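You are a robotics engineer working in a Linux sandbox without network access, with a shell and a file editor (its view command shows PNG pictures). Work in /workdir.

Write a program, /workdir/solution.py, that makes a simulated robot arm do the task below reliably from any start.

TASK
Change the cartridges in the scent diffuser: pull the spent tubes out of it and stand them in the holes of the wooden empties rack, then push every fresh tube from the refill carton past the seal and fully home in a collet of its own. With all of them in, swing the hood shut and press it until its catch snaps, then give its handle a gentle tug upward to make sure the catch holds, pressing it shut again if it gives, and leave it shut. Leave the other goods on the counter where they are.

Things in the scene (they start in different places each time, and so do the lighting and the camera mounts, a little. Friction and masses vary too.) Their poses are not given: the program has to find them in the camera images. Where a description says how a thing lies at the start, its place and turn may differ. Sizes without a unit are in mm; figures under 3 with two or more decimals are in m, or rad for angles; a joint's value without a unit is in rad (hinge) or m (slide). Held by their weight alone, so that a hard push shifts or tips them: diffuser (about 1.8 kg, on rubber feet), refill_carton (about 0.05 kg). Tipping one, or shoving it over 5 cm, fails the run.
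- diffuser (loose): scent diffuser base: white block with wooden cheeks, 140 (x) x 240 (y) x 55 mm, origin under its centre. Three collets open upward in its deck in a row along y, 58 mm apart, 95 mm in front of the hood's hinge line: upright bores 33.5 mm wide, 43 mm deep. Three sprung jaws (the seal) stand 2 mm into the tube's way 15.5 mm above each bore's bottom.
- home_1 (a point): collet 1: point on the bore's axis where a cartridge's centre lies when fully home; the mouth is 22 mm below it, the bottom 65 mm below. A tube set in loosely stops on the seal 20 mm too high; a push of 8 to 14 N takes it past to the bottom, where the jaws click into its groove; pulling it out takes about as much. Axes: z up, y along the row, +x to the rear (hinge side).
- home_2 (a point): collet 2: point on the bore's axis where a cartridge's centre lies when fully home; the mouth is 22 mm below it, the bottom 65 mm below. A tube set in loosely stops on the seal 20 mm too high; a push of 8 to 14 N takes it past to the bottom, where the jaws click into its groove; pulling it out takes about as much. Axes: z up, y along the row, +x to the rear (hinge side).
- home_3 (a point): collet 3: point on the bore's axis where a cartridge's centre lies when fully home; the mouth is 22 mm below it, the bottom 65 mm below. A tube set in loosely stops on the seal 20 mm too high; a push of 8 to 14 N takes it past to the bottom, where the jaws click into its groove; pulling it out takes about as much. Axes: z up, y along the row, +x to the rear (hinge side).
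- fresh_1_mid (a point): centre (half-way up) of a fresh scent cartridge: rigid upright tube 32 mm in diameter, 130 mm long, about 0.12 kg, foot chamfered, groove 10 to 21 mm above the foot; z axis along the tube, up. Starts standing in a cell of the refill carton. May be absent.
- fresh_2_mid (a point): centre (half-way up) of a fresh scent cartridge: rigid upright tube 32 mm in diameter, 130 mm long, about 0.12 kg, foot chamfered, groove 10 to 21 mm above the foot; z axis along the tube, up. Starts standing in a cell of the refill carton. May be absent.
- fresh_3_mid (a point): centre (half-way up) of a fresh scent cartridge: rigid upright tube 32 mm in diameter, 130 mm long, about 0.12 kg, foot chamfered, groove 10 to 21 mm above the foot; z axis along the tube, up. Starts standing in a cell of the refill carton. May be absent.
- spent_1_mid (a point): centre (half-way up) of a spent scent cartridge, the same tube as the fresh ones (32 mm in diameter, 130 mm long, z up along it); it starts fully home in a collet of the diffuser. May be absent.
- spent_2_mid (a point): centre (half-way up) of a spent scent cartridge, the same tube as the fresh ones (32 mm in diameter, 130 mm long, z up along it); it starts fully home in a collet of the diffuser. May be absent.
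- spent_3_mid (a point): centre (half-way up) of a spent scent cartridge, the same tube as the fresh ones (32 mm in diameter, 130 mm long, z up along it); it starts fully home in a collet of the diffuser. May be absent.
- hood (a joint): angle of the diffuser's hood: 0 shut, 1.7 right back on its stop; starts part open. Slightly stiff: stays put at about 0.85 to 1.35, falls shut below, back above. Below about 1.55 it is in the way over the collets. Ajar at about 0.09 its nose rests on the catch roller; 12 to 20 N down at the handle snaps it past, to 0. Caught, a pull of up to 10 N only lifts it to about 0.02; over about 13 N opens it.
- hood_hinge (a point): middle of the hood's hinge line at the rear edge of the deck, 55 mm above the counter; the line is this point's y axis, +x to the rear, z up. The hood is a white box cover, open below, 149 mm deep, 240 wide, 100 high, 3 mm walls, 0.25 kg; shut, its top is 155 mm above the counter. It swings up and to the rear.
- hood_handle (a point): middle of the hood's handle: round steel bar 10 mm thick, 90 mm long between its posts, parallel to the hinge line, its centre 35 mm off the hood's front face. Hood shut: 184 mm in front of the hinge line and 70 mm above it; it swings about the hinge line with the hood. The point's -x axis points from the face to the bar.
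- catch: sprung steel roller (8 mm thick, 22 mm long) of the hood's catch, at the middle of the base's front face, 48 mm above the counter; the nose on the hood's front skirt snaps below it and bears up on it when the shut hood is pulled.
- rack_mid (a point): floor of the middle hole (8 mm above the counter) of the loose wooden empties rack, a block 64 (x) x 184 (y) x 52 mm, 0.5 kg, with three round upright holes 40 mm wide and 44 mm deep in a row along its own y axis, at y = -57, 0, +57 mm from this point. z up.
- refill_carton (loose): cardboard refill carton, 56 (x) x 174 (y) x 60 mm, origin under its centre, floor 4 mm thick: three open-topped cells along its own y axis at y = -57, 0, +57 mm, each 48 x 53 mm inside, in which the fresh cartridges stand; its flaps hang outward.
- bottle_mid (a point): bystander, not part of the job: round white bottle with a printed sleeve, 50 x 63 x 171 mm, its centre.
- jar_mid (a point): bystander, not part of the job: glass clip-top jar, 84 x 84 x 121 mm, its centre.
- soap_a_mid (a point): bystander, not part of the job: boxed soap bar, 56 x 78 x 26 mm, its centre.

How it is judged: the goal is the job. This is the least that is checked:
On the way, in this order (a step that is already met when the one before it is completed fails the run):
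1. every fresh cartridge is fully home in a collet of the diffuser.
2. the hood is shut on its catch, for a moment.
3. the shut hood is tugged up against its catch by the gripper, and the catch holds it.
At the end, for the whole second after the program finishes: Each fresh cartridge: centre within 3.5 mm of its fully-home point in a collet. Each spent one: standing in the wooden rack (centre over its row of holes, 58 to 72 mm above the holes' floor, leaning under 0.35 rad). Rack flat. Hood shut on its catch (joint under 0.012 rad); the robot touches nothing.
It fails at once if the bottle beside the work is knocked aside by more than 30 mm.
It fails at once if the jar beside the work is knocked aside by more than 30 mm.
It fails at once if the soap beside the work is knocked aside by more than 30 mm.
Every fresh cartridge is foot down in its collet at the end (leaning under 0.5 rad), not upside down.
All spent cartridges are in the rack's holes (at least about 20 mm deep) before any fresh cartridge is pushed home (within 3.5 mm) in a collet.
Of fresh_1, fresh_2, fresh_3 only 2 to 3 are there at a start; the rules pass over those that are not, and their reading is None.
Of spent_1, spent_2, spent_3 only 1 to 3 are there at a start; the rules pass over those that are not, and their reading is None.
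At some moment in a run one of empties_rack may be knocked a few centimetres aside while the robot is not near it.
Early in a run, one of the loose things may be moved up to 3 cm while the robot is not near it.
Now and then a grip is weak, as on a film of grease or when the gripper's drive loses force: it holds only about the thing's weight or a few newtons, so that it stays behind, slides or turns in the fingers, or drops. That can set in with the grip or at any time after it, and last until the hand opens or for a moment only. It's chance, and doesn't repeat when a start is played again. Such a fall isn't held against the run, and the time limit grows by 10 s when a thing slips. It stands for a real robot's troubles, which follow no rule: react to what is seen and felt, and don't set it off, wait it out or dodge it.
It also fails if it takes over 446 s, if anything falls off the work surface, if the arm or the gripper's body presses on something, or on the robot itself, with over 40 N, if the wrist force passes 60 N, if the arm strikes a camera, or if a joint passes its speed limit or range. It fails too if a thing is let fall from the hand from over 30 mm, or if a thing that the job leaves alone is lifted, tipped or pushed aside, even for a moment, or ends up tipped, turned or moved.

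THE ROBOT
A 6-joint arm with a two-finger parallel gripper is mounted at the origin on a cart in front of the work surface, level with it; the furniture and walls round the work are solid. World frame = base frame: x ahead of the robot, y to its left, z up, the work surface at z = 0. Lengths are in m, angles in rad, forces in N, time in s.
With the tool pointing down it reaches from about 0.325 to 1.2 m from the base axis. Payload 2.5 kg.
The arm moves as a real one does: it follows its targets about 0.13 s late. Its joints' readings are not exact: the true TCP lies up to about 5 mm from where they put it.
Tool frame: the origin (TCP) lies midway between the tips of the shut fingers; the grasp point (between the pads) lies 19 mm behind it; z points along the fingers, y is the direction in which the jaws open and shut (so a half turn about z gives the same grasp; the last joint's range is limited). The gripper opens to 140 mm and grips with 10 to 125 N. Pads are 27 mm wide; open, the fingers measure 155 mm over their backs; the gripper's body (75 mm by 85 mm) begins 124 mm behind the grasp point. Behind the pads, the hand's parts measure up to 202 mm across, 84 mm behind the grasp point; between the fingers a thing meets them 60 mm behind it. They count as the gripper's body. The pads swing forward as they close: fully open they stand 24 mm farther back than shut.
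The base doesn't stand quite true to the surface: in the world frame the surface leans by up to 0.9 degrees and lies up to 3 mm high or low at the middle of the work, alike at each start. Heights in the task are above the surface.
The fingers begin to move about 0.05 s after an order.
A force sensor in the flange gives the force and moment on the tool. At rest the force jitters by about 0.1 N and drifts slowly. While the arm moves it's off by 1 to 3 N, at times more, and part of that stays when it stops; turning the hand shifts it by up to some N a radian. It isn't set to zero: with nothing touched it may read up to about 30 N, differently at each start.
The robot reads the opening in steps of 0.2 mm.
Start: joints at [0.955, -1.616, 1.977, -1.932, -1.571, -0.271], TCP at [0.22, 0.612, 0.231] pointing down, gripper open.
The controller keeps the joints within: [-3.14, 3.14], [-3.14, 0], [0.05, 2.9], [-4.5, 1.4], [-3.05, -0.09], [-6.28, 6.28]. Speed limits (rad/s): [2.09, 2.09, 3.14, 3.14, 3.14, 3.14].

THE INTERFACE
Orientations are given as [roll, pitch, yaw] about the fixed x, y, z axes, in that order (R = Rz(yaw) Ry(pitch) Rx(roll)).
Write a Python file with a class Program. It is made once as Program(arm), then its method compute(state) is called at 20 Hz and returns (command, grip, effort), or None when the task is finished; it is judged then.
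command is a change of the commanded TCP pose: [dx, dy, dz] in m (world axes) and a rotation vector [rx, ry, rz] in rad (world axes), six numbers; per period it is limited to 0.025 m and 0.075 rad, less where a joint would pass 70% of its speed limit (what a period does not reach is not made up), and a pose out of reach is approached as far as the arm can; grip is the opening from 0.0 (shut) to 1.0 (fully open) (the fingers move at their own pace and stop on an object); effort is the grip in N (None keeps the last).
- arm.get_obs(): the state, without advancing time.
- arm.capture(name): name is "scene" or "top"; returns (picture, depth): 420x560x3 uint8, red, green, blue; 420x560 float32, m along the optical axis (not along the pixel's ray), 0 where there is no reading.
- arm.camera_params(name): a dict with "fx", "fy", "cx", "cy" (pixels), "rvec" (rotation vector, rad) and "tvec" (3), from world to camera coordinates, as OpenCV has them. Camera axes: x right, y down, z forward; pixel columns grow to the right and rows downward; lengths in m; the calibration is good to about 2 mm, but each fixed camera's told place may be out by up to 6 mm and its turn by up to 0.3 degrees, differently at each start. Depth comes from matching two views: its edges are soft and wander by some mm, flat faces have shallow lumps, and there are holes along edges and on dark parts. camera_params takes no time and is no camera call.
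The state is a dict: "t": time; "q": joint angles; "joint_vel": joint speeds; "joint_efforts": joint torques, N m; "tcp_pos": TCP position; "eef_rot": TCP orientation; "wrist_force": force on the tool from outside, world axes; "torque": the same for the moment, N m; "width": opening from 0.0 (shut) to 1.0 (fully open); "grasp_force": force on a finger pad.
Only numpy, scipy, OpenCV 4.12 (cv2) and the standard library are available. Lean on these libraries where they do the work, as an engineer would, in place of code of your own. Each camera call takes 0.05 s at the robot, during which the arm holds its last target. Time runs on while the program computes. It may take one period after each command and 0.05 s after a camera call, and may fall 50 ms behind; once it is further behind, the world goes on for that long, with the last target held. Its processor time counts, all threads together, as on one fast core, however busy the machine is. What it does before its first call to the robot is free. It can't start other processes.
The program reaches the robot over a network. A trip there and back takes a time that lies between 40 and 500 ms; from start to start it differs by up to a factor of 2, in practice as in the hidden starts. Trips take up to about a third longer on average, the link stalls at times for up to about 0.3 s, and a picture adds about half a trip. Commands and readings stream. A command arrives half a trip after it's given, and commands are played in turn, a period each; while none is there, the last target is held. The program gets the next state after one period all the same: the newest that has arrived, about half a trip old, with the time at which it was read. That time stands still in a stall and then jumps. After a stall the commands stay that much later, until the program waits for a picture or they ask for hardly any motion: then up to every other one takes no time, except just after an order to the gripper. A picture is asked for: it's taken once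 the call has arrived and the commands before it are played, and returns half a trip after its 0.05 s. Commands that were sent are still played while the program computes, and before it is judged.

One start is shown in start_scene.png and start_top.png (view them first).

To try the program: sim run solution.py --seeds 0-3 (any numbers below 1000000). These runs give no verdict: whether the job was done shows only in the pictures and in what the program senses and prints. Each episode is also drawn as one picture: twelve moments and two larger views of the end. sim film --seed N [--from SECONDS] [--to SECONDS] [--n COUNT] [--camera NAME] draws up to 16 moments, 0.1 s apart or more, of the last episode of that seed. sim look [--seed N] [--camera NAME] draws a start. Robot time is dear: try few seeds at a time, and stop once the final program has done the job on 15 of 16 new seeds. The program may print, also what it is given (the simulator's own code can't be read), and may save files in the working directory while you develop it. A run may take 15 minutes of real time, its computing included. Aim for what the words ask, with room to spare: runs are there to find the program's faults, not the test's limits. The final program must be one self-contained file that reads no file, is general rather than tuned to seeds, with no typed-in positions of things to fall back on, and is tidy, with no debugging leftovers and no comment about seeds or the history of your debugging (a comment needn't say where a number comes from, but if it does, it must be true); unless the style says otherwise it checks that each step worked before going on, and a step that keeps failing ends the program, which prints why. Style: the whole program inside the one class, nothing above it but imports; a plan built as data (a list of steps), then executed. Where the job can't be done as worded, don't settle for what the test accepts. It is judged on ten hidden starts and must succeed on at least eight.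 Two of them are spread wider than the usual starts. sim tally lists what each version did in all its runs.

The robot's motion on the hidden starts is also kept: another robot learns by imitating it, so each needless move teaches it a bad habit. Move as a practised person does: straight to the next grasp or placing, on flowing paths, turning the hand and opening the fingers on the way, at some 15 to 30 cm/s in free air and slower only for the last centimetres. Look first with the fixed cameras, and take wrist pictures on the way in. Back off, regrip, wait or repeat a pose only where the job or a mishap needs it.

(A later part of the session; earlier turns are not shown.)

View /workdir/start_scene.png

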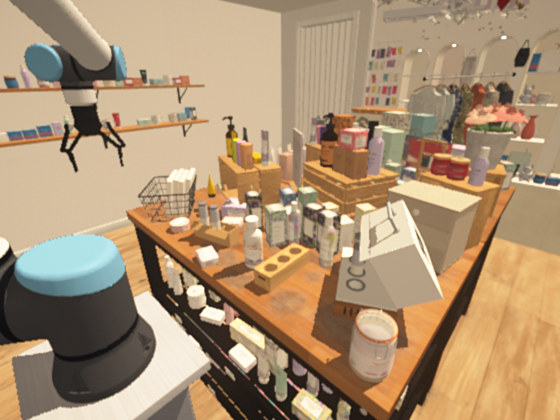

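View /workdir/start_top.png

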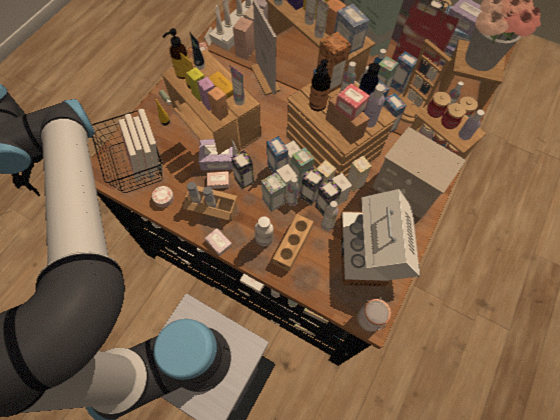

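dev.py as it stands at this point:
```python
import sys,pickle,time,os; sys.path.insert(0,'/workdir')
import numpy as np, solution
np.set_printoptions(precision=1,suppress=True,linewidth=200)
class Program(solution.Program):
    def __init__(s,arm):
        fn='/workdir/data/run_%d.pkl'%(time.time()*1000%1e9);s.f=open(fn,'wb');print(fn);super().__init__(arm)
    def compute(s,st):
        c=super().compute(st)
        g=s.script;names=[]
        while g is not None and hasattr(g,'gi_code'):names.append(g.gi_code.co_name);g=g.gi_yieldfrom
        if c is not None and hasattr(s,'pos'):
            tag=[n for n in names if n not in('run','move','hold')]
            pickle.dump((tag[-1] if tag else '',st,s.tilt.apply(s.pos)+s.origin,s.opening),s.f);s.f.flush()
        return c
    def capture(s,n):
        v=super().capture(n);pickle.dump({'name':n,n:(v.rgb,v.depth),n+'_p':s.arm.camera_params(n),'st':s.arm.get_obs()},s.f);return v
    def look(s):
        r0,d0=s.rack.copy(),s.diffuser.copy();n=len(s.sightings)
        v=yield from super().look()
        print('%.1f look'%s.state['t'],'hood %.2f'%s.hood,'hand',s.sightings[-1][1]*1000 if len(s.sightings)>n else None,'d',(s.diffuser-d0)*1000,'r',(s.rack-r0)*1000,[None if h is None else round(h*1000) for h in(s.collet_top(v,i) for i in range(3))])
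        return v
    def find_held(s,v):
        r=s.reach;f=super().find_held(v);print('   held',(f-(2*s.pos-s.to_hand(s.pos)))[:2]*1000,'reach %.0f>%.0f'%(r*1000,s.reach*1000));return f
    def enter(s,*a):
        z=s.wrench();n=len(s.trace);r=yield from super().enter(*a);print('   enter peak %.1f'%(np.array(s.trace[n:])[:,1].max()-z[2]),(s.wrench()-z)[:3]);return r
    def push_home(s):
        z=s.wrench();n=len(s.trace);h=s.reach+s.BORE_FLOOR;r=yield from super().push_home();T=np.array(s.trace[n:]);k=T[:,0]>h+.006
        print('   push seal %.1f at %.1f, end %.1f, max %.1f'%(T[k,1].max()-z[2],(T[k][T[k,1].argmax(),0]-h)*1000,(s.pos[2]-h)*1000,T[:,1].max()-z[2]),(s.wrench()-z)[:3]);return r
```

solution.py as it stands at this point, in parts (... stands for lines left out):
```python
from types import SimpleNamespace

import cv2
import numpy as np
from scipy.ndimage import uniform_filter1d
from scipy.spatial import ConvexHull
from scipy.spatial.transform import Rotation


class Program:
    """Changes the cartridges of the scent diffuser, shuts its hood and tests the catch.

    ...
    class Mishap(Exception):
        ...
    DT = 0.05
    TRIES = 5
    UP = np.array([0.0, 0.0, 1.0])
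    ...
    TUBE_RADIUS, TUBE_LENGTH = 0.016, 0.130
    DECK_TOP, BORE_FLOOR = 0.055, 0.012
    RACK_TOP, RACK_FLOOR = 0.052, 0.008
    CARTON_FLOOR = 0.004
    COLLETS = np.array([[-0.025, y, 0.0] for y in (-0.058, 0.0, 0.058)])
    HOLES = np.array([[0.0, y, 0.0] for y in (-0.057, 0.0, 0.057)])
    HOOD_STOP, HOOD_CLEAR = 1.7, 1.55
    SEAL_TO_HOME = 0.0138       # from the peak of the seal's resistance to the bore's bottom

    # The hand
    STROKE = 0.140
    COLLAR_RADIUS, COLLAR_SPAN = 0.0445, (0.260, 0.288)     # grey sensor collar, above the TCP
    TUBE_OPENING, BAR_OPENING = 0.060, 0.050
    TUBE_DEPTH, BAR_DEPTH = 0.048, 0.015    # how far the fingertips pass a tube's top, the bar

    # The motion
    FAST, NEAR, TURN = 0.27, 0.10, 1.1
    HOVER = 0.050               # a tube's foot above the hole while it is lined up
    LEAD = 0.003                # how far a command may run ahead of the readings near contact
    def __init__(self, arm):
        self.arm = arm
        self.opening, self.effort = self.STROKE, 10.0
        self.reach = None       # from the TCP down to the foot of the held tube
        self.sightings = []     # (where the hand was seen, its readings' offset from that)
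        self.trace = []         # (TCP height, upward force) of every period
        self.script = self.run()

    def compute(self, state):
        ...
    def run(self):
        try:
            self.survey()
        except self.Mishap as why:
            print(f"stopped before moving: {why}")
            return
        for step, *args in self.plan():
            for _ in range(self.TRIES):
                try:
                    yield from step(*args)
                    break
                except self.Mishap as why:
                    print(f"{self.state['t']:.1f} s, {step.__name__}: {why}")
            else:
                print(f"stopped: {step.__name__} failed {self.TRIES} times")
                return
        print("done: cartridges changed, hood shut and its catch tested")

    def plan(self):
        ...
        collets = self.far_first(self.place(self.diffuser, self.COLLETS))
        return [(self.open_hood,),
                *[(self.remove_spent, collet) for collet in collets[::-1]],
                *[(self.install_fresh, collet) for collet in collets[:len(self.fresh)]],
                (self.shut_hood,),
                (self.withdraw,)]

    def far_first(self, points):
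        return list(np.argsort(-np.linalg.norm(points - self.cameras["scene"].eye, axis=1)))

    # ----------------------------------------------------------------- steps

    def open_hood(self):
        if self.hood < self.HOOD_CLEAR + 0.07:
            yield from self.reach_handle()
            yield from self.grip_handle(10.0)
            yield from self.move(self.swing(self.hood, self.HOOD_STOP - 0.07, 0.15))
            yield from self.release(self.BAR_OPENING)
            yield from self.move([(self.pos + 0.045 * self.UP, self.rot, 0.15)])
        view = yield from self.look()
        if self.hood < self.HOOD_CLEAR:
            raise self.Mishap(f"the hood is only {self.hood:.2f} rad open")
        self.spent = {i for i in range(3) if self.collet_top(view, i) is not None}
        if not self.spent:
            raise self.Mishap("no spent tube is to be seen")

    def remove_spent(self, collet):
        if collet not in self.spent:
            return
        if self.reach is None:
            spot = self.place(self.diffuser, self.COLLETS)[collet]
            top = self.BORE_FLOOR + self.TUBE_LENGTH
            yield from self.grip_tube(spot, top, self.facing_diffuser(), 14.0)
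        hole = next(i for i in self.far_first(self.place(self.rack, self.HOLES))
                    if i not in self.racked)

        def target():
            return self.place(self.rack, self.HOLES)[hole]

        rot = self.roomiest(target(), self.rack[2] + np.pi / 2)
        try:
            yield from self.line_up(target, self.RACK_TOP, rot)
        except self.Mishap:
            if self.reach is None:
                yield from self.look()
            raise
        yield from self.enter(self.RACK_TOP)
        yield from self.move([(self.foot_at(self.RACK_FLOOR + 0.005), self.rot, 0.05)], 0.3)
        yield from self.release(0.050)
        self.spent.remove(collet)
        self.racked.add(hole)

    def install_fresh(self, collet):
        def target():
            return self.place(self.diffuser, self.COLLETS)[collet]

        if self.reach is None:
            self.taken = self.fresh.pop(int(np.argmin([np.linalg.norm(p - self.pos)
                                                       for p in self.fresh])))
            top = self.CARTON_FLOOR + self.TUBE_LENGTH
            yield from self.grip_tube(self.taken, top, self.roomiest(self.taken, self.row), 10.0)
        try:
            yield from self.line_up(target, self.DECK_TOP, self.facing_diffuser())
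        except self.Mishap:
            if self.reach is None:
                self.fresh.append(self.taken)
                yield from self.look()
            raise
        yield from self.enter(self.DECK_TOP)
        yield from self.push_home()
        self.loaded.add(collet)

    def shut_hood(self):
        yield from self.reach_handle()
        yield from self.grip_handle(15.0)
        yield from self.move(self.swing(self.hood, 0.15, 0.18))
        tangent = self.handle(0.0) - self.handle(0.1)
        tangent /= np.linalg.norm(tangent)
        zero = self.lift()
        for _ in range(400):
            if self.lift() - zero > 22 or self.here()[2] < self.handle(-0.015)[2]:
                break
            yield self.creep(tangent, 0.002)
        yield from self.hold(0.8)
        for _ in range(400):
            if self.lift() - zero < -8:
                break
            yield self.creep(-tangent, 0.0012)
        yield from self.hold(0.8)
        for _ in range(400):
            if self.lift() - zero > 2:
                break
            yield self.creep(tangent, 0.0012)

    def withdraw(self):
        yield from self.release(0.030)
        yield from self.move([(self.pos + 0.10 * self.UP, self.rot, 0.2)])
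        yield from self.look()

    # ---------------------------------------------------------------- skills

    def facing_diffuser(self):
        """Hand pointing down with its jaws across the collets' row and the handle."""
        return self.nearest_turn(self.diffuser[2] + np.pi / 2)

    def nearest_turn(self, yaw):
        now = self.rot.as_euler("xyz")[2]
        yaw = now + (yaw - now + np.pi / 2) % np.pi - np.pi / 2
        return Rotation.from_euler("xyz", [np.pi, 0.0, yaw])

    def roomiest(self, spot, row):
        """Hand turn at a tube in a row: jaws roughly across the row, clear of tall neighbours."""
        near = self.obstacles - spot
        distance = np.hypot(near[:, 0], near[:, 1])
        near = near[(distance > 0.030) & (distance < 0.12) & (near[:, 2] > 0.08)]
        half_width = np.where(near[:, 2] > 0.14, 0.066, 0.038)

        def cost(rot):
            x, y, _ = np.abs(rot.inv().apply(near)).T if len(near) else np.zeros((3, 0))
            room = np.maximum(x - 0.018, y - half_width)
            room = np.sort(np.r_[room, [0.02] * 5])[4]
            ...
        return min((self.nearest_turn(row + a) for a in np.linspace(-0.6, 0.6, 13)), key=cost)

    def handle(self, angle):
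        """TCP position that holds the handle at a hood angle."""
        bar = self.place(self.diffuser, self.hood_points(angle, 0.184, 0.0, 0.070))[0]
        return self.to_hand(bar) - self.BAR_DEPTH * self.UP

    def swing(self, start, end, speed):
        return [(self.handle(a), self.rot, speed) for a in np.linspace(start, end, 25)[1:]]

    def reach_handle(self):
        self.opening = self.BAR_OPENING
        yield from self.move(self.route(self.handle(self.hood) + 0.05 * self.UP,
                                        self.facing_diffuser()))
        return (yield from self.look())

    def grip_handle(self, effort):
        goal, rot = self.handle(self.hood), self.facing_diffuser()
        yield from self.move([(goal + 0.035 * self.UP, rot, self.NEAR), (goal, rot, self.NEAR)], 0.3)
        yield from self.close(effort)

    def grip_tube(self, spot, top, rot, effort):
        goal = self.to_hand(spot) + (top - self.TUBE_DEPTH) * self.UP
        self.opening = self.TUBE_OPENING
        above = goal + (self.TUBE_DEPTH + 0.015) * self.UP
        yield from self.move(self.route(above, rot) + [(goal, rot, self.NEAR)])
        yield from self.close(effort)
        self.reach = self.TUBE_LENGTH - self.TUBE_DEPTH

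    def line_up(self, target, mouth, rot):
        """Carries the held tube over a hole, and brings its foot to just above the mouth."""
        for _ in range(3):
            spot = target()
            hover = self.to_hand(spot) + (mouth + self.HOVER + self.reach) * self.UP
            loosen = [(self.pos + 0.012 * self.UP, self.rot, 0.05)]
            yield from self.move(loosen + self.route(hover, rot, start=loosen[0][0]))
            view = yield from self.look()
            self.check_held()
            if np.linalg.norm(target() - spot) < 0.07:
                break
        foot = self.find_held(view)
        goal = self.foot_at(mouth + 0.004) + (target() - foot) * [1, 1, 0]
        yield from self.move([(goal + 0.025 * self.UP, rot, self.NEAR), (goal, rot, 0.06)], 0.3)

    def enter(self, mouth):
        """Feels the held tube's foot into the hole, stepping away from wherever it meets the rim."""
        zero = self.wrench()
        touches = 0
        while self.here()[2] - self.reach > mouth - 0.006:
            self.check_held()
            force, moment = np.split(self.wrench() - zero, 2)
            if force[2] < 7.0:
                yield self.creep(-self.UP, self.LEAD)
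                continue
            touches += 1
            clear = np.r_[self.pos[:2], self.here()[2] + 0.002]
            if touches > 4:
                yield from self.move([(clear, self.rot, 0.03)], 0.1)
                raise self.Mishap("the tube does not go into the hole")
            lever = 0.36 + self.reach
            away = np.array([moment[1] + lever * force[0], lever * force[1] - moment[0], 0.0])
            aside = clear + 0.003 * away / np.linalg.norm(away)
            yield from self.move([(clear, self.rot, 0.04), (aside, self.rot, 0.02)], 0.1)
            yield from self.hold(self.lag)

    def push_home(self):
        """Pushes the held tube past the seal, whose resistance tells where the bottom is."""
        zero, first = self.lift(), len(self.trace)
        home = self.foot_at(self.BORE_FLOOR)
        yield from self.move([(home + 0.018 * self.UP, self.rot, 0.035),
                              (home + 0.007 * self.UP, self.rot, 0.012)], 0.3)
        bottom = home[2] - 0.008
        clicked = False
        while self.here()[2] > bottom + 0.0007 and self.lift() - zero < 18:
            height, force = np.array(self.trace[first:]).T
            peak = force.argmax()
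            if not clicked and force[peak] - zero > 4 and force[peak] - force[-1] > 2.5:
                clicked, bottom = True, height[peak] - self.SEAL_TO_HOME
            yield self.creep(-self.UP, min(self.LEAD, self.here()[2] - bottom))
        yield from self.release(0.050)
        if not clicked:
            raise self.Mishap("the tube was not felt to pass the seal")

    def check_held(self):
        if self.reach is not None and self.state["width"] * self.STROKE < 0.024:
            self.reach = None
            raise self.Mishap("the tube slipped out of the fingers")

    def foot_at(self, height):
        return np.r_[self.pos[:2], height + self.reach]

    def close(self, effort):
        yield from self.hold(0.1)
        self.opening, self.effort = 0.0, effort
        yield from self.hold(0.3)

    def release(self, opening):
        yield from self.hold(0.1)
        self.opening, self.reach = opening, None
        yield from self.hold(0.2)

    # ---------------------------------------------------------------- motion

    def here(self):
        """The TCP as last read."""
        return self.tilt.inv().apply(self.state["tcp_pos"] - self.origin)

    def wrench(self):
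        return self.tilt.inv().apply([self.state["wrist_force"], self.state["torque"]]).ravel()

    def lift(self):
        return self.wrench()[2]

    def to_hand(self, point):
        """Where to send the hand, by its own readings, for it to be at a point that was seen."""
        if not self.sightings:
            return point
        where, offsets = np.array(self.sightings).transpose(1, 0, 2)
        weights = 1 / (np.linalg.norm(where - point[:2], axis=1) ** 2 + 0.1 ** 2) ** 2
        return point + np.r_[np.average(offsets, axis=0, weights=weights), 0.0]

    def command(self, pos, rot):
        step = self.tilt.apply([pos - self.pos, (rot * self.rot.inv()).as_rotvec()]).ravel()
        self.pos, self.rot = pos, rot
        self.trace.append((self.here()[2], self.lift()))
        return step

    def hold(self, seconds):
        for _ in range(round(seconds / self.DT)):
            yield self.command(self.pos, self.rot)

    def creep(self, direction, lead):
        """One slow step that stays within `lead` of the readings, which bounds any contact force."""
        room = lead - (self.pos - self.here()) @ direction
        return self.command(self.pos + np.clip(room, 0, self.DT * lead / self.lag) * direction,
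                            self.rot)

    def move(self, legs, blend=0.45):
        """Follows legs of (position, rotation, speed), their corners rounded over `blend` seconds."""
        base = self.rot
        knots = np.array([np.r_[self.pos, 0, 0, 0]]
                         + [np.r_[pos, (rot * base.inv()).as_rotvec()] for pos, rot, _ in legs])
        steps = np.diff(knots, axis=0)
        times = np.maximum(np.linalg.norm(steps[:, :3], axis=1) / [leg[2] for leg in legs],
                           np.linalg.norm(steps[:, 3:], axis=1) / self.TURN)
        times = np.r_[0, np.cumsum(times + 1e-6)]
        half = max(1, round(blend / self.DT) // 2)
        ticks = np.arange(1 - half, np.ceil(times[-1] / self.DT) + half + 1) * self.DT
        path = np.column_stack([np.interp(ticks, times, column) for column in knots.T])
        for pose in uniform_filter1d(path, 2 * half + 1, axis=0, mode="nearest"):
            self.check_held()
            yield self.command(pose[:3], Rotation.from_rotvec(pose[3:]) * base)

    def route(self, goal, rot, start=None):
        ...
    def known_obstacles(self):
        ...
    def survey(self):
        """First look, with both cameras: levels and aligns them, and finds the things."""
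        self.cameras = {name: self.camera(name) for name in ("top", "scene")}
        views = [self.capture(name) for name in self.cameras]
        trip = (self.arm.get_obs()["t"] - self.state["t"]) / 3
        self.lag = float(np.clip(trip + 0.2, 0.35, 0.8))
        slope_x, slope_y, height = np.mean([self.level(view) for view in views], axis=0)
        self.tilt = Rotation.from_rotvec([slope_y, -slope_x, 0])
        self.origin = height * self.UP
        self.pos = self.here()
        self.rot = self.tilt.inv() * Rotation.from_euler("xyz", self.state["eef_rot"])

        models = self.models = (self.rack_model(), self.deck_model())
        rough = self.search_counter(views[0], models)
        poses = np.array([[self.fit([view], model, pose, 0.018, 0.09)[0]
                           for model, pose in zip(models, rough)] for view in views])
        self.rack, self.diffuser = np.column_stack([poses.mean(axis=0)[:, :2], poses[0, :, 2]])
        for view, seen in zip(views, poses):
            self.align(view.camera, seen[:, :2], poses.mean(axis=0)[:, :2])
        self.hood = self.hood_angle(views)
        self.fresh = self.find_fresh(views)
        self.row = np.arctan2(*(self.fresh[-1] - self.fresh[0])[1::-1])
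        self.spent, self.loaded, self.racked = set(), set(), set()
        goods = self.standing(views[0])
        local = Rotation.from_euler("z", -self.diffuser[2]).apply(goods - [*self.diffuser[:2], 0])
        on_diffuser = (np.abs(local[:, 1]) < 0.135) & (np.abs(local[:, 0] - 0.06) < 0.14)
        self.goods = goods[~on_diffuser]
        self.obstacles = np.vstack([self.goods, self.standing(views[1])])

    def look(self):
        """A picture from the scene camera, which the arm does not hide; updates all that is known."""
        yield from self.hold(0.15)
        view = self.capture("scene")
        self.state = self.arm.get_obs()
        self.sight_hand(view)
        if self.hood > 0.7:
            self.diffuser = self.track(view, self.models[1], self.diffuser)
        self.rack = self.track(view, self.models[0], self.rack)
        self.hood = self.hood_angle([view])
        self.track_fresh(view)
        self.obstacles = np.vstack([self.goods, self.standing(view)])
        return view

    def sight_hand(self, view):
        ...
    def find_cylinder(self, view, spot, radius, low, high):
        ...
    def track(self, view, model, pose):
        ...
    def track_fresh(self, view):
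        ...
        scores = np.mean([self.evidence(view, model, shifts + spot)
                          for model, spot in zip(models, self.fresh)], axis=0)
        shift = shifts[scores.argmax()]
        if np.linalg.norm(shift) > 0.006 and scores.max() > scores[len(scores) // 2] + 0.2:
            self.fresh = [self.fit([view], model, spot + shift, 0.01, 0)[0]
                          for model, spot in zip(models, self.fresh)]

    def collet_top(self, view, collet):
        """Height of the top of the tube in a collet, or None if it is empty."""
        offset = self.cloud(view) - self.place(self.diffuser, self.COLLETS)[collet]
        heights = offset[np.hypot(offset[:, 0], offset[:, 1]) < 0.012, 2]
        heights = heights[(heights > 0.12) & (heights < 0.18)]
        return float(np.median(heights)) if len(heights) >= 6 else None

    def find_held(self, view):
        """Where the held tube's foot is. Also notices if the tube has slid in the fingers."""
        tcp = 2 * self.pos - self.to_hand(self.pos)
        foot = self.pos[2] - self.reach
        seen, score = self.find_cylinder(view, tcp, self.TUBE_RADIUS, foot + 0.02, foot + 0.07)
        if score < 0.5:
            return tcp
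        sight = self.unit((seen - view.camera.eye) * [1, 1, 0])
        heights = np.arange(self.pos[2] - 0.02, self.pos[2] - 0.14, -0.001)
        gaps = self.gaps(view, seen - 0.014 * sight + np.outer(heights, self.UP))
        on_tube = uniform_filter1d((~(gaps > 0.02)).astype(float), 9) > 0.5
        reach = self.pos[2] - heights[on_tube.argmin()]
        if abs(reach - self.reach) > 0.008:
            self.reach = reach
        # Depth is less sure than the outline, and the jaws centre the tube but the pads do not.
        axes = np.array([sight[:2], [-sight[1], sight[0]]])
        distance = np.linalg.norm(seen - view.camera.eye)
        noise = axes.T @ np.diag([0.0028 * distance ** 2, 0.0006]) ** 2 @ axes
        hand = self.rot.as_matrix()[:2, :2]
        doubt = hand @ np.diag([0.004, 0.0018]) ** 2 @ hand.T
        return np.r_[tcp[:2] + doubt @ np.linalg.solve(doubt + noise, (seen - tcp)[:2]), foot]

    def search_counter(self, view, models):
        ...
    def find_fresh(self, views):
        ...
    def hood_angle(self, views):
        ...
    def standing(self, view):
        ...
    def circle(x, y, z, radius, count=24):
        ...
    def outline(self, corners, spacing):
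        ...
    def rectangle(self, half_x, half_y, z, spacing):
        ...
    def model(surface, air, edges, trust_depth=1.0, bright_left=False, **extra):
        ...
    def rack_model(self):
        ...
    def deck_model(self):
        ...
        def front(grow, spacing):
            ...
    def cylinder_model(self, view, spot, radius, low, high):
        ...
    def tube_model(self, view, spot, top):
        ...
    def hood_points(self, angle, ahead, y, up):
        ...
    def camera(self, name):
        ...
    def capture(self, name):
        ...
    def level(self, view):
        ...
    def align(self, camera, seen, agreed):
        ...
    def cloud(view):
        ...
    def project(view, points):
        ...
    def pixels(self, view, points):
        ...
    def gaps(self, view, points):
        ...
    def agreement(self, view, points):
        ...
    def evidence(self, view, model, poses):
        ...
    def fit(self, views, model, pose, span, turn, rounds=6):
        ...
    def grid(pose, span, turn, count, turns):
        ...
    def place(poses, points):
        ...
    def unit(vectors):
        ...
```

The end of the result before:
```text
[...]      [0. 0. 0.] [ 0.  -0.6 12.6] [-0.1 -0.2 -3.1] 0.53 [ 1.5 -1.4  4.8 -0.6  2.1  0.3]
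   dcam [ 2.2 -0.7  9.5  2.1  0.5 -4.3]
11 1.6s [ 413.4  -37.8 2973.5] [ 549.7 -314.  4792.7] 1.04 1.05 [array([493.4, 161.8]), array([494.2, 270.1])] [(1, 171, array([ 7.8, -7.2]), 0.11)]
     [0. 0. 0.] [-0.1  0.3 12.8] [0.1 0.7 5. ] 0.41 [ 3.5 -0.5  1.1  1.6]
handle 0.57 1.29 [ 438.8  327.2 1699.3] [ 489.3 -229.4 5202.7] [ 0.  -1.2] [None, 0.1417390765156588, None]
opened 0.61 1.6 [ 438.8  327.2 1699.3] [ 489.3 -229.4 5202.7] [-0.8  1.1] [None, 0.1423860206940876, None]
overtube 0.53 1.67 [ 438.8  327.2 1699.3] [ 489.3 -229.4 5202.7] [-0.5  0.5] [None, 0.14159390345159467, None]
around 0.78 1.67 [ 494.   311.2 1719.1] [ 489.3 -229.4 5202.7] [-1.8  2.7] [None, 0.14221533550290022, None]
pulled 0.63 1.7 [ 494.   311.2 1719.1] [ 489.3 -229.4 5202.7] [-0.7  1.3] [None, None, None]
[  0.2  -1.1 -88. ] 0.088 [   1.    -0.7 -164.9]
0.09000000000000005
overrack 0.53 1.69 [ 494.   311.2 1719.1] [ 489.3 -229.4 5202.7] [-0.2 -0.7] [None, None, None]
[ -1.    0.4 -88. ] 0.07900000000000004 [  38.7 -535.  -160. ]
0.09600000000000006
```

```bash
cd /workdir; cat > ed.py <<'E'
class Ed:
    def __init__(s,fn='solution.py'):s.fn=fn;s.s=open(fn).read()
    def rep(s,a,b):
        assert a in s.s,a
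        s.s=s.s.replace(a,b)
    def sub(s,a,b,new):
        i=s.s.index(a);j=s.s.index(b,i);s.s=s.s[:i]+new+s.s[j:]
    def save(s):open(s.fn,'w').write(s.s)
E
python3 - <<'E'
from ed import Ed
e=Ed()
e.rep("self.rack, self.diffuser = np.column_stack([poses.mean(axis=0)[:, :2], poses[0, :, 2]])","self.rack, self.diffuser = poses.mean(axis=0)")
e.rep("""    SEAL_TO_HOME = 0.0138       # from the peak of the seal's resistance to the bore's bottom
""","""    SEAL_TRAVEL = 0.0138        # from the peak of the seal's resistance down to the bore's bottom
    CATCH_TRAVEL = 0.0146       # from the peak of the catch's resistance down to the shut hood
    TUG = 6.0                   # pull on the catch, on top of the hood's weight
""")
e.rep("TUBE_OPENING, BAR_OPENING = 0.060, 0.050","TUBE_OPENING, BAR_OPENING = 0.056, 0.040")
e.rep("""        self.trace = []         # (TCP height, upward force) of every period
""","""        self.trace = []         # (TCP height, force) as read in every period
        self.tube = None        # the tube being moved: where it last stood, and whether that is sure
""")
e.sub("        for step, *args in self.plan():","    def far_first",'''        plan = self.plan()
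        failures = [0] * len(plan)
        index = 0
        while index < len(plan):
            step, arguments, fall_back = plan[index]
            try:
                yield from step(*arguments)
                index += 1
            except self.Mishap as why:
                failures[index] += 1
                print(f"{self.state['t']:.1f} s, {step.__name__}: {why}")
                if failures[index] == self.TRIES:
                    print(f"stopped: {step.__name__} keeps failing")
                    return
                index -= fall_back
        print("done: cartridges changed, hood shut, catch tested")

    def plan(self):
        """The job as (step, arguments, how many steps to go back if it fails)."""
        collets = self.far_first(self.place(self.diffuser, self.COLLETS))
        return [(self.open_hood, (), 0),
                *[(self.remove_spent, (collet,), 0) for collet in collets[::-1]],
                *[(self.install_fresh, (collet,), 0) for collet in collets[:len(self.fresh)]],
                (self.check_tubes, (), 0),
                (self.shut_hood, (), 0),
                (self.tug_handle, (), 1),
                (self.leave_hood, (), 2)]

''')
e.rep('''    def far_first(self, points):
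''','''    def far_first(self, points):
        """The order of filling a row in which no tube hides the next hole from the scene camera."""
''')
e.sub("    def open_hood(self):","    # ---------------------------------------------------------------- skills",'''    def open_hood(self):
        if self.hood < self.HOOD_CLEAR + 0.05:
            yield from self.reach_handle()
            yield from self.grip_handle(10.0)
            yield from self.move(self.swing(self.hood, self.HOOD_STOP - 0.06, 0.15))
            yield from self.leave_handle(0.045)
        view = yield from self.look()
        if self.hood < self.HOOD_CLEAR:
            raise self.Mishap(f"the hood is only {self.hood:.2f} rad open")
        self.spent = {i for i in range(3) if self.top_at(view, self.collet(i)) is not None}
        if not self.spent:
            raise self.Mishap("no spent tube is to be seen")

    def remove_spent(self, collet):
        if collet not in self.spent:
            return
        hole = next(i for i in self.far_first(self.place(self.rack, self.HOLES))
                    if i not in self.racked)
        if self.tube is None:
            self.tube = self.standing_tube(self.collet(collet), self.BORE_FLOOR, None)
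        elif self.reach is None:
            yield from self.find_again(lambda: self.hole(hole))
        if np.linalg.norm(self.tube.spot - self.hole(hole)) > 0.02:
            yield from self.fetch(14.0)
            rot = self.roomiest(self.hole(hole), self.rack[2] + np.pi / 2)
            yield from self.line_up(lambda: self.hole(hole), self.RACK_TOP, rot)
            yield from self.enter(self.RACK_TOP)
            yield from self.move([(self.foot_at(self.RACK_FLOOR + 0.005), self.rot, 0.05)], 0.25)
            yield from self.release(self.TUBE_OPENING)
        self.tube = None
        self.spent.remove(collet)
        self.racked.add(hole)

    def install_fresh(self, collet):
        if self.tube is None:
            nearest = np.argmin([np.linalg.norm(spot - self.pos) for spot in self.fresh])
            self.tube = self.standing_tube(self.fresh.pop(nearest), self.CARTON_FLOOR, self.row)
        elif self.reach is None:
            yield from self.find_again(lambda: self.collet(collet))
        if np.linalg.norm(self.tube.spot - self.collet(collet)) > 0.02:
            yield from self.fetch(10.0)
            yield from self.line_up(lambda: self.collet(collet), self.DECK_TOP, self.facing_diffuser())
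            yield from self.enter(self.DECK_TOP)
            yield from self.push_home()
        elif not self.is_home(self.tube.top):
            yield from self.fetch(10.0)
            yield from self.push_home()
        self.tube = None
        self.loaded.add(collet)

    def check_tubes(self):
        """Seen from above the handle, every fresh tube must stand at its full depth."""
        view = yield from self.reach_handle()
        for collet in sorted(self.loaded):
            top = self.top_at(view, self.collet(collet))
            if top is None:
                raise self.Mishap(f"no tube is to be seen in collet {collet + 1}")
            if not self.is_home(top):
                self.tube = self.standing_tube(self.collet(collet), top - self.TUBE_LENGTH, None)
                yield from self.fetch(10.0)
                yield from self.push_home()
                raise self.Mishap(f"the tube in collet {collet + 1} stood too high")

    def shut_hood(self):
        if self.opening == 0:
            yield from self.leave_handle(0.05)
            yield from self.look()
        if np.linalg.norm(self.handle(self.hood) + 0.05 * self.UP - self.pos) > 0.02:
            yield from self.reach_handle()
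        yield from self.grip_handle(15.0)
        if self.hood < 0.045:
            return
        if self.hood > 0.16:
            legs = self.swing(self.hood, 0.16, 0.18) + self.swing(0.16, 0.11, 0.03)
            yield from self.move(legs)
        snapped = yield from self.press(self.swing(min(self.hood, 0.11), 0.045, 0.015), self.shutting(),
                                        self.handle(0.0)[2], self.CATCH_TRAVEL, 7.0)
        if not snapped:
            raise self.Mishap("the catch was not felt to snap")

    def tug_handle(self):
        """Takes up the catch's play, pulls on it for a moment, and sets the hood back down."""
        up, shut = -self.shutting(), self.pos
        yield from self.move([(shut + 0.0012 * up, self.rot, 0.004)], 0.15)
        yield from self.hold(self.lag + 0.1)
        zero, sag = self.force() @ up, (self.pos - self.here()) @ up
        held_for = 0.0
        for _ in range(round(15 / self.DT)):
            pull = zero - self.force() @ up
            held_for = held_for + self.DT if pull > self.TUG - 1.2 else 0.0
            if held_for > 0.3 or (self.pos - shut) @ up > 0.009:
                break
            yield self.creep(up, (self.TUG - pull) / 11000 + pull / 25000, sag)
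        if held_for <= 0.3:
            raise self.Mishap("the hood or the grip gave under the tug")
        yield from self.move([(shut + 0.0005 * up, self.rot, 0.01)], 0.15)

    def leave_hood(self):
        yield from self.leave_handle(0.08)
        yield from self.look()
        if self.hood > 0.045:
            raise self.Mishap(f"the hood stands {self.hood:.2f} rad open")

''')
e.rep('''    def facing_diffuser(self):''','''    def collet(self, index):
        return self.place(self.diffuser, self.COLLETS[index])

    def hole(self, index):
        return self.place(self.rack, self.HOLES[index])

    def is_home(self, top):
        return top < self.BORE_FLOOR + self.TUBE_LENGTH + 0.008

    def standing_tube(self, spot, floor, row):
        """A tube to be gripped; `row` is the direction of its neighbours, None in the diffuser."""
        return SimpleNamespace(spot=spot, top=floor + self.TUBE_LENGTH, row=row)

    def facing_diffuser(self):''')
e.rep('''    def swing(self, start, end, speed):
        return [(self.handle(a), self.rot, speed) for a in np.linspace(start, end, 25)[1:]]
''','''    def shutting(self):
        """The direction in which the handle moves as the hood shuts."""
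        return self.unit(self.handle(0.0) - self.handle(0.06))

    def swing(self, start, end, speed):
        return [(self.handle(a), self.rot, speed) for a in np.linspace(start, end, 25)[1:]]
''')
e.sub("    def reach_handle(self):","    def check_held",'''    def reach_handle(self):
        yield from self.move(self.route(self.handle(self.hood) + 0.05 * self.UP, self.facing_diffuser()),
                             opening=self.BAR_OPENING)
        return (yield from self.look())

    def grip_handle(self, effort):
        goal, rot = self.handle(self.hood), self.facing_diffuser()
        yield from self.move([(goal + 0.04 * self.UP, rot, 0.15), (goal, rot, self.NEAR)], 0.25)
        yield from self.close(effort)

    def leave_handle(self, rise):
        yield from self.release(self.BAR_OPENING)
        yield from self.move([(self.pos + rise * self.UP, self.rot, 0.18)], 0.35)

    def fetch(self, effort):
        """Grips the standing tube from above, unless it is in the hand already."""
        if self.reach is not None:
            return
        tube = self.tube
        rot = self.facing_diffuser() if tube.row is None else self.roomiest(tube.spot, tube.row)
        goal = self.to_hand(tube.spot) + (tube.top - self.TUBE_DEPTH) * self.UP
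        above = goal + (self.TUBE_DEPTH + 0.010) * self.UP
        yield from self.move(self.route(above, rot) + [(goal, rot, self.NEAR)], opening=self.TUBE_OPENING)
        yield from self.close(effort)
        self.reach = self.TUBE_LENGTH - self.TUBE_DEPTH

    def find_again(self, target):
        """After the tube got away: it stands where it was taken, or where it was going."""
        self.opening = self.TUBE_OPENING
        yield from self.move([(np.r_[self.pos[:2], max(self.pos[2], 0.23)], self.rot, 0.2)])
        view = yield from self.look()
        top = self.top_at(view, target())
        if top is not None:
            self.tube = self.standing_tube(target(), top - self.TUBE_LENGTH, None)
            return
        top = self.top_at(view, self.tube.spot)
        if top is None:
            raise self.Mishap("the tube is lost")
        if top > self.tube.top + 0.008:
            self.tube.top = top
        if self.tube.row is not None:
            model = self.tube_model(view, self.tube.spot, self.tube.top)
            self.tube.spot = self.fit([view], model, self.tube.spot, 0.012, 0)[0]

    def line_up(self, target, mouth, rot):
        """Carries the held tube over a hole, and brings its foot to just above the mouth."""
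        for _ in range(2):
            spot = target()
            hover = self.to_hand(spot) + (mouth + self.HOVER + self.reach) * self.UP
            loosened = self.pos + 0.012 * self.UP
            yield from self.move([(loosened, self.rot, 0.05)] + self.route(hover, rot, loosened))
            view = yield from self.look()
            self.check_held()
            if np.linalg.norm(target() - spot) < 0.02:
                break
        foot = self.find_held(view)
        goal = self.foot_at(mouth + 0.003) + (target() - foot) * [1, 1, 0]
        yield from self.move([(goal + 0.020 * self.UP, rot, self.NEAR), (goal, rot, 0.07)], 0.25)

    def enter(self, mouth):
        """Feels the held tube's foot into the hole, stepping away from wherever it meets the rim."""
        touches = 0
        while self.here()[2] - self.reach > mouth - 0.004:
            self.check_held()
            if self.force()[2] < 7.0:
                yield self.creep(-self.UP, self.LEAD)
                continue
            yield from self.hold(self.lag)
            force, moment = np.split(self.wrench() - self.tare, 2)
            if force[2] < 5.0:
                continue
            touches += 1
            rim = self.here()[2] + 0.0005
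            clear = np.r_[self.pos[:2], rim + 0.0015]
            if touches > 4:
                yield from self.move([(clear, self.rot, 0.03)], 0.1)
                raise self.Mishap("the tube does not go into the hole")
            # The moment places the contact on the foot; the higher it came, the larger the miss.
            lever = self.SENSOR_HEIGHT + self.reach
            away = self.unit(np.array([moment[1] + lever * force[0], lever * force[1] - moment[0], 0]))
            miss = np.clip(rim - self.reach - mouth + 0.005, 0.002, 0.004)
            yield from self.move([(clear, self.rot, 0.04), (clear + miss * away, self.rot, 0.02)], 0.1)
            yield from self.hold(self.lag)

    def push_home(self):
        home = self.foot_at(self.BORE_FLOOR)
        legs = [(np.minimum(home + 0.020 * self.UP, self.pos), self.rot, 0.035),
                (home + 0.007 * self.UP, self.rot, 0.014)]
        clicked = yield from self.press(legs, -self.UP, home[2], self.SEAL_TRAVEL, 3.5)
        yield from self.release(self.TUBE_OPENING)
        if not clicked:
            raise self.Mishap("the tube was not felt to pass the seal")

    def press(self, legs, direction, bottom, travel, least):
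        """Presses past a detent and stops `travel` below its peak force, short of a hard blow.

        `legs` lead to a little above `bottom`, the expected end. Returns whether it was felt.
        """
        first = len(self.trace)
        yield from self.move(legs, 0.25)
        while self.here()[2] > bottom - 0.006:
            trace = np.array(self.trace[first:])
            trace = trace[trace[:, 0] < bottom + travel + 0.010]
            push = -trace[:, 1:] @ direction
            peaks, about = find_peaks(push, height=least, prominence=0.55 * least)
            if len(peaks):
                left = self.pos[2] - trace[peaks[about["prominences"].argmax()], 0] + travel
                yield from self.move([(self.pos - left / direction[2] * direction, self.rot, 0.014)], 0.15)
                return True
            if -self.force() @ direction > 28:
                break
            yield self.creep(direction, self.LEAD)
        return False

''')
e.rep("from scipy.spatial import","from scipy.signal import find_peaks\nfrom scipy.spatial import")
e.rep("""    TUBE_OPENING, BAR""","""    SENSOR_HEIGHT = 0.36        # the point that moments are read about, above the TCP
    TUBE_OPENING, BAR""")
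e.rep('''    def lift(self):
        return self.wrench()[2]
''','''    def force(self):
        """Force on the hand, since the last look."""
        return (self.wrench() - self.tare)[:3]
''')
e.rep("self.trace.append((self.here()[2], self.lift()))","self.trace.append((self.here()[2], *self.force()))")
e.sub("    def creep(","    def move(",'''    def creep(self, direction, lead, sag=0.0):
        """One slow step that stays within `lead` of the readings, which bounds any contact force."""
        room = lead + sag - (self.pos - self.here()) @ direction
        step = max(0.0, min(room, self.DT * lead / self.lag))
        return self.command(self.pos + step * direction, self.rot)

''')
e.rep('''    def move(self, legs, blend=0.45):
        """Follows legs of (position, rotation, speed), their corners rounded over `blend` seconds."""
''','''    def move(self, legs, blend=0.45, opening=None):
        """Follows legs of (position, rotation, speed), their corners rounded over `blend` seconds.

        The fingers go to `opening` on the way. If a held tube gets away, the arm brakes to a stop.
        """
''')
e.sub("        for pose in uniform_filter1d(path","    def route",'''        path = uniform_filter1d(path, 2 * half + 1, axis=0, mode="nearest")
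        at, pace = -1.0, 1.0
        while at < len(path) - 1 and pace > 0:
            at = min(at + pace, len(path) - 1)
            if opening is not None and at >= len(path) // 3:
                self.opening = opening
            if self.slipped():
                pace -= 0.125
            pose = np.array([np.interp(at, range(len(path)), column) for column in path.T])
            yield self.command(pose[:3], Rotation.from_rotvec(pose[3:]) * base)
        self.check_held()

''')
e.rep('''    def check_held(self):
        if self.reach is not None and self.state["width"] * self.STROKE < 0.024:
''','''    def slipped(self):
        return self.reach is not None and self.state["width"] * self.STROKE < 0.024

    def check_held(self):
        if self.slipped():
''')
e.rep("""        self.pos = self.here()
""","""        self.pos, self.tare = self.here(), self.wrench()
""")
e.rep("""        self.sight_hand(view)
""","""        self.tare = self.wrench()
        self.sight_hand(view)
""")
e.sub("    def collet_top","    def find_held",'''    def top_at(self, view, spot):
        """Height of the top of a tube that stands at a spot, or None if there is none."""
        offset = self.cloud(view) - spot
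        heights = offset[np.hypot(offset[:, 0], offset[:, 1]) < 0.012, 2]
        heights = heights[(heights > 0.115) & (heights < 0.18)]
        return float(np.percentile(heights, 60)) if len(heights) >= 5 else None

''')
e.rep("gaps > 0.02","gaps > 0.04")
e.rep("        if abs(reach - self.reach) > 0.008:","        self.raw=(reach,score,seen-tcp)\n        if reach > self.reach + 0.008:")
e.rep("np.diag([0.004, 0.0018])","np.diag([0.004, 0.0022])")
e.save()
e=Ed('dev.py')
e.rep("s.collet_top(v,i)","s.top_at(v,s.collet(i))")
e.rep("'reach %.0f>%.0f'%(r*1000,s.reach*1000)","'reach %.0f>%.0f raw %.0f sc %.2f'%(r*1000,s.reach*1000,s.raw[0]*1000,s.raw[1]),s.raw[2][:2]*1000")
e.s=e.s[:e.s.index("    def enter")]+'''    def enter(s,*a):
        t=s.state['t'];n=len(s.trace);p=s.pos;r=yield from super().enter(*a);print('   enter %.1fs peak %.1f'%(s.state['t']-t,np.array(s.trace[n:])[:,3].max()),s.force(),'moved',(s.pos-p)[:2]*1000);return r
    def press(s,legs,d,h,*a):
        t=s.state['t'];n=len(s.trace);r=yield from super().press(legs,d,h,*a);T=np.array(s.trace[n:]);T=T[T[:,0]<h+.025];f=-T[:,1:]@d
        print('   press %.1fs peak %.1f at %.1f, end %.1f'%(s.state['t']-t,f.max(),(T[f.argmax(),0]-h)*1000,(s.pos[2]-h)*1000),s.force());return r
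    def tug_handle(s):
        t=s.state['t'];n=len(s.trace);z=s.pos[2];yield from super().tug_handle();T=np.array(s.trace[n:]);f=T[:,1:]@s.shutting()
        print('   tug %.1fs lag %.2f'%(s.state['t']-t,s.lag),f[::6],'rise %.1f'%((T[:,0].max()-z)*1000))
'''
e.save()
E
sim run dev.py --seeds 0-3
```

```text
seed 0: stopped at 107.17 s: the force at the wrist passed 60 N (107.17 s, 1.75 s of it while the program computed)
  peaks (forces smoothed over 0.04 s; joint_speed as a share of its limit): {'wrist_N': 66.71, 'joint_speed': 0.33}
  printed:
    /workdir/data/run_218743827.pkl
    7.3 look hood 1.26 hand [-1.  3.] d [0. 0. 0.] r [0. 0. 0.] [143, None, 143]
    11.2 look hood 1.69 hand [-1.1  3.4] d [0. 0. 0.] r [0. 0. 0.] [143, None, 141]
    17.1 look hood 1.68 hand [-4.4  3.5] d [0. 0. 0.] r [0. 0. 0.] [None, None, 143]
       held [-4.7  2.4] reach 82>82 raw 81 sc 1.22 [-4.2  3.3]
       enter 2.5s peak 0.4 [0.7 0.7 0. ] moved [0. 0.]
    28.4 look hood 1.69 hand [-3.   1.7] d [0. 0. 0.] r [0. 0. 0.] [None, None, None]
       held [-4.2  2.2] reach 82>82 raw 81 sc 1.31 [-3.7  3.2]
       enter 2.8s peak 0.7 [0.2 0.2 0.4] moved [0. 0.]
    40.3 look hood 1.68 hand [-2.2  3.1] d [0. 0. 0.] r [0. 0. 0.] [None, None, 142]
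       held [1.6 1.8] reach 82>91 raw 91 sc 1.26 [2.2 2.1]
       enter 2.6s peak 1.1 [-0.3  0.   0.6] moved [0. 0.]
       press 3.8s peak 7.2 at 6.8, end -7.0 [-2.2  0.1  2.9]
    55.9 look hood 1.69 hand [-1.8  2.4] d [0. 0. 0.] r [  4.7 -16.8  14.5] [None, 147, None]
       held [-4.   0.7] reach 82>82 raw 83 sc 1.26 [-4.7  0.6]
       enter 2.5s peak 0.6 [ 0.5 -0.  -0.1] moved [0. 0.]
       press 2.2s peak 6.1 at 16.6, end 2.8 [-0.9 -0.1  1.6]
    71.2 look hood 1.69 hand [-0.9  1.3] d [0. 0. 0.] r [0. 0. 0.] [161, None, None]
       held [-1.8  0.4] reach 82>82 raw 85 sc 1.28 [-2.1  0.4]
       enter 2.5s peak 3.2 [-1.2  0.4  1. ] moved [0. 0.]
       press 2.0s peak 7.3 at 17.5, end 3.7 [-2.4  1.4  2.1]
    79.6 look hood 1.68 hand [-1.3  3. ] d [0. 0. 0.] r [0. 0. 0.] [143, 142, 142]
       press 2.2s peak 16.4 at 13.7, end -0.9 [-0.4 -6.8 -5.8]
    101.6 s, tug_handle: the hood or the grip gave under the tug
    103.4 look hood 0.02 hand [-2.7  3. ] d [-10.7  22.9 135.9] r [0. 0. 0.] [157, 157, 157]
    106.0 look hood 0.01 hand [-2.7  2.9] d [0. 0. 0.] r [0. 0. 0.] [157, 157, 158]
seed 1: ran (87.96 s, 1.94 s of it while the program computed)
  peaks (forces smoothed over 0.04 s; joint_speed as a share of its limit): {'wrist_N': 17.09, 'joint_speed': 0.32}
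  printed:
    /workdir/data/run_218743827.pkl
    6.5 look hood 1.02 hand [ 0.8 -2.5] d [0. 0. 0.] r [0. 0. 0.] [174, 173, 174]
    10.5 look hood 1.65 hand [ 0.1 -1.5] d [0. 0. 0.] r [0. 0. 0.] [143, 143, 141]
    17.1 look hood 1.65 hand [ 1.6 -5.3] d [0. 0. 0.] r [0. 0. 0.] [None, 144, 141]
       held [1.  1.8] reach 82>82 raw 84 sc 1.41 [1.9 3.3]
       enter 2.0s peak 0.4 [ 0.2  0.2 -0.1] moved [0. 0.]
    29.0 look hood 1.65 hand [-0.2 -2.5] d [0. 0. 0.] r [0. 0. 0.] [None, None, 141]
       held [1.4 0.2] reach 82>82 raw 85 sc 1.22 [2.1 1.2]
       enter 2.0s peak 0.6 [-0.5  0.2  0.1] moved [0. 0.]
    40.5 look hood 1.66 hand [ 1.2 -5.1] d [3.4 1.2 0. ] r [-15.2 -16.4   8.1] [None, None, None]
    42.5 look hood 1.67 hand [ 0.6 -5.6] d [0. 0. 0.] r [0. 0. 0.] [None, None, None]
       held [1.8 0.2] reach 82>82 raw 88 sc 1.27 [2.7 1.2]
       enter 2.0s peak 0.8 [-0.1 -0.6  0.1] moved [0. 0.]
    52.2 look hood 1.65 hand [ 0.6 -2.9] d [0. 0. 0.] r [0. 0. 0.] [None, None, 154]
       held [2.  2.6] reach 82>82 raw 87 sc 1.45 [2.8 3.2]
       enter 2.3s peak 11.9 [-1.6 -0.6  0.4] moved [0. 0.]
       press 2.2s peak 7.3 at 14.9, end 1.1 [-2.8 -0.   1.6]
    63.2 look hood 1.67 hand [ 0.4 -2.5] d [0. 0. 0.] r [0. 0. 0.] [None, 135, None]
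       held [3. 1.] reach 82>82 raw 84 sc 1.37 [3.7 1.3]
       enter 2.3s peak 8.7 [-1.7 -3.2  1.7] moved [0. 0.]
       press 2.2s peak 7.7 at 15.1, end 1.3 [-2.  -3.2  2.3]
    71.2 look hood 1.65 hand [ 0.4 -2.2] d [0. 0. 0.] r [0. 0. 0.] [None, 144, 141]
       press 2.0s peak 15.4 at 14.4, end -0.2 [ 2.6 -4.  -7.7]
       tug 7.5s lag 0.47 [ 5.4 -0.7  0.4  0.1  0.2  0.2  0.4  0.5  0.8  0.6  1.   0.7  1.1  1.5  2.7  3.4  4.2  4.5  4.6  4.7  4.9  5.   5.   5.3  5. ] rise 4.3
    85.9 look hood 0.02 hand [ 1.2 -4.2] d [-15.4  23.9 164. ] r [0. 0. 0.] [156, 156, 157]
    done: cartridges changed, hood shut, catch tested
seed 2: ran (160.05 s, 1.91 s of it while the program computed)
  peaks (forces smoothed over 0.04 s; joint_speed as a share of its limit): {'wrist_N': 16.78, 'joint_speed': 0.51}
  printed:
    /workdir/data/run_218743827.pkl
    7.3 look hood 1.20 hand [0.1 0.6] d [0. 0. 0.] r [0. 0. 0.] [142, None, 140]
    11.4 look hood 1.68 hand [-0.1 -0.1] d [0. 0. 0.] r [0. 0. 0.] [142, None, 141]
    18.4 look hood 1.68 hand [-1.5  2.6] d [0. 0. 0.] r [0. 0. 0.] [None, None, 140]
       held [-5.2  2.9] reach 82>82 raw 75 sc 1.24 [-3.9  6. ]
       enter 2.6s peak 0.4 [ 0.  -0.6 -0.1] moved [0. 0.]
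    32.0 look hood 1.71 hand [-1.8  1.9] d [0. 0. 0.] r [0. 0. 0.] [None, None, None]
       held [-4.4  3.5] reach 82>82 raw 81 sc 1.32 [-2.2  7.8]
       enter 2.7s peak 0.6 [0.2 0.1 0.1] moved [0. 0.]
    43.3 look hood 1.70 hand [ 1.2 -1.4] d [0. 0. 0.] r [0. 0. 0.] [None, None, 147]
       held [-0.   1.9] reach 82>82 raw 80 sc 1.41 [0.3 2.1]
       enter 2.6s peak 5.2 [-0.7  1.3  0.8] moved [0. 0.]
       press 2.3s peak 5.8 at 14.9, end 1.1 [-1.4  1.9  1.3]
    55.6 look hood 1.71 hand [ 0.8 -0.9] d [0. 0. 0.] r [10.7 -4.3  3.6] [None, None, None]
       held [-0.6  0.7] reach 82>82 raw 82 sc 1.29 [-0.6  0.8]
       enter 2.6s peak 1.4 [-0.2 -0.3  0.6] moved [0. 0.]
       press 2.2s peak 6.5 at 15.1, end 1.3 [-1.3 -0.4  1.7]
    68.8 look hood 1.70 hand [ 0.5 -0.8] d [0. 0. 0.] r [0. 0. 0.] [120, None, None]
       held [ 1.4 -0.5] reach 82>82 raw 83 sc 1.30 [ 1.5 -0.5]
       enter 2.6s peak 2.0 [-0.1 -1.1  1.6] moved [0. 0.]
       press 2.1s peak 6.5 at 15.7, end 1.9 [-1.2 -2.2  2.1]
    77.3 look hood 1.71 hand [ -2.4 -10.5] d [0. 0. 0.] r [0. 0. 0.] [143, 143, 140]
       press 1.9s peak 15.2 at 15.1, end 0.5 [-0.  -6.2 -6.2]
    99.1 s, tug_handle: the hood or the grip gave under the tug
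    100.9 look hood -0.03 hand [-0.9  0.5] d [-10.6  47.9 374.3] r [0. 0. 0.] [155, 156, 148]
    103.5 look hood -0.00 hand [-1.   0.5] d [0. 0. 0.] r [0. 0. 0.] [155, 155, None]
    116.3 s, tug_handle: the hood or the grip gave under the tug
    117.9 look hood -0.01 hand [-1.4  0.1] d [0. 0. 0.] r [0. 0. 0.] [155, 157, 136]
    130.6 s, tug_handle: the hood or the grip gave under the tug
    132.3 look hood -0.00 hand [-1.3 -0.3] d [0. 0. 0.] r [0. 0. 0.] [155, 155, None]
    144.6 s, tug_handle: the hood or the grip gave under the tug
    146.4 look hood -0.01 hand [-0.9 -0.2] d [0. 0. 0.] r [0. 0. 0.] [155, 154, None]
    158.3 s, tug_handle: the hood or the grip gave under the tug
    stopped: tug_handle keeps failing
seed 3: ran (113.89 s, 1.74 s of it while the program computed)
  peaks (forces smoothed over 0.04 s; joint_speed as a share of its limit): {'wrist_N': 42.28, 'joint_speed': 0.35}
  printed:
    /workdir/data/run_218743827.pkl
    6.3 look hood 1.01 hand [1.5 0.2] d [0. 0. 0.] r [0. 0. 0.] [153, 164, 163]
    10.5 look hood 1.71 hand [ 1.6 -0.2] d [0. 0. 0.] r [0. 0. 0.] [142, 138, 141]
    16.5 look hood 1.69 hand [-0.1  2.7] d [0. 0. 0.] r [0. 0. 0.] [None, 139, 141]
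       held [-1.   0.4] reach 82>82 raw 82 sc 1.30 [-1.   0.5]
       enter 2.2s peak 0.4 [0.4 0.2 0.1] moved [0. 0.]
    27.1 look hood 1.71 hand [-0.2  2.4] d [0. 0. 0.] r [0. 0. 0.] [None, None, 142]
       held [0.5 0.7] reach 82>82 raw 87 sc 1.42 [0.7 1. ]
       enter 2.2s peak 0.8 [-0.1  0.4  0.6] moved [0. 0.]
    37.2 look hood 1.70 hand [-0.9  3.2] d [0. 0. 0.] r [0. 0. 0.] [None, None, None]
       held [-1.4  1.1] reach 82>82 raw 87 sc 1.45 [-1.4  1.4]
       enter 8.9s peak 42.7 [-2.8  0.8  5.8] moved [-11.6   0.6]
    55.2 look hood 1.70 hand [ 1.  -0.5] d [0. 0. 0.] r [-16.2   1.1   0.7] [None, None, 126]
       held [ 1.  -1.5] reach 82>82 raw 84 sc 1.24 [ 1.2 -1.5]
       enter 2.1s peak 0.7 [-0.3 -0.2  0.2] moved [0. 0.]
       press 2.4s peak 6.5 at 13.5, end -0.3 [-0.6  0.1  2.3]
    69.5 look hood 1.71 hand [1.1 0.3] d [0. 0. 0.] r [0. 0. 0.] [None, 137, None]
       held [ 0.1 -0.7] reach 82>82 raw 80 sc 1.32 [ 0.1 -0.7]
       enter 2.3s peak 0.6 [-0.4 -0.1  0.5] moved [0. 0.]
       press 2.5s peak 7.7 at 13.2, end -0.6 [-3.1  5.2  3. ]
    83.9 look hood 1.71 hand [ 1.1 -0.1] d [0. 0. 0.] r [0. 0. 0.] [155, None, None]
       held [-0.5 -3. ] reach 82>82 raw 80 sc 1.39 [-0.6 -3.3]
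       enter 2.3s peak 0.7 [0.3 0.4 0.9] moved [0. 0.]
       press 2.6s peak 7.4 at 12.9, end -0.9 [-1.   5.1  2.7]
    92.5 look hood 1.70 hand [ 1.6 -0.6] d [0. 0. 0.] r [0. 0. 0.] [142, 139, 142]
       press 2.5s peak 17.4 at 10.6, end -4.0 [ 3.   4.3 -3.7]
       tug 11.2s lag 0.51 [ 4.  -0.9  0.4  0.4  0.5  0.7  0.5  0.8  0.8  0.8  1.   0.8  1.8  3.   3.8  4.4  4.8  5.   5.   5.2  5.3  5.2  5.4  5.3  5.3  5.1  5.3  5.3  5.2  5.4  5.5  5.3  5.4  5.4  5.3  5.4  5.4  5.4] rise 5.3
    111.7 look hood -0.00 hand [1.1 0.5] d [-12.1   0.6   0. ] r [0. 0. 0.] [156, 156, 155]
    done: cartridges changed, hood shut, catch tested
seed 0 drawn, picture: /workdir/pics/film_21_0.png
seed 1 drawn, picture: /workdir/pics/film_21_1.png
seed 2 drawn, picture: /workdir/pics/film_21_2.png
seed 3 drawn, picture: /workdir/pics/film_21_3.png
4 run
```

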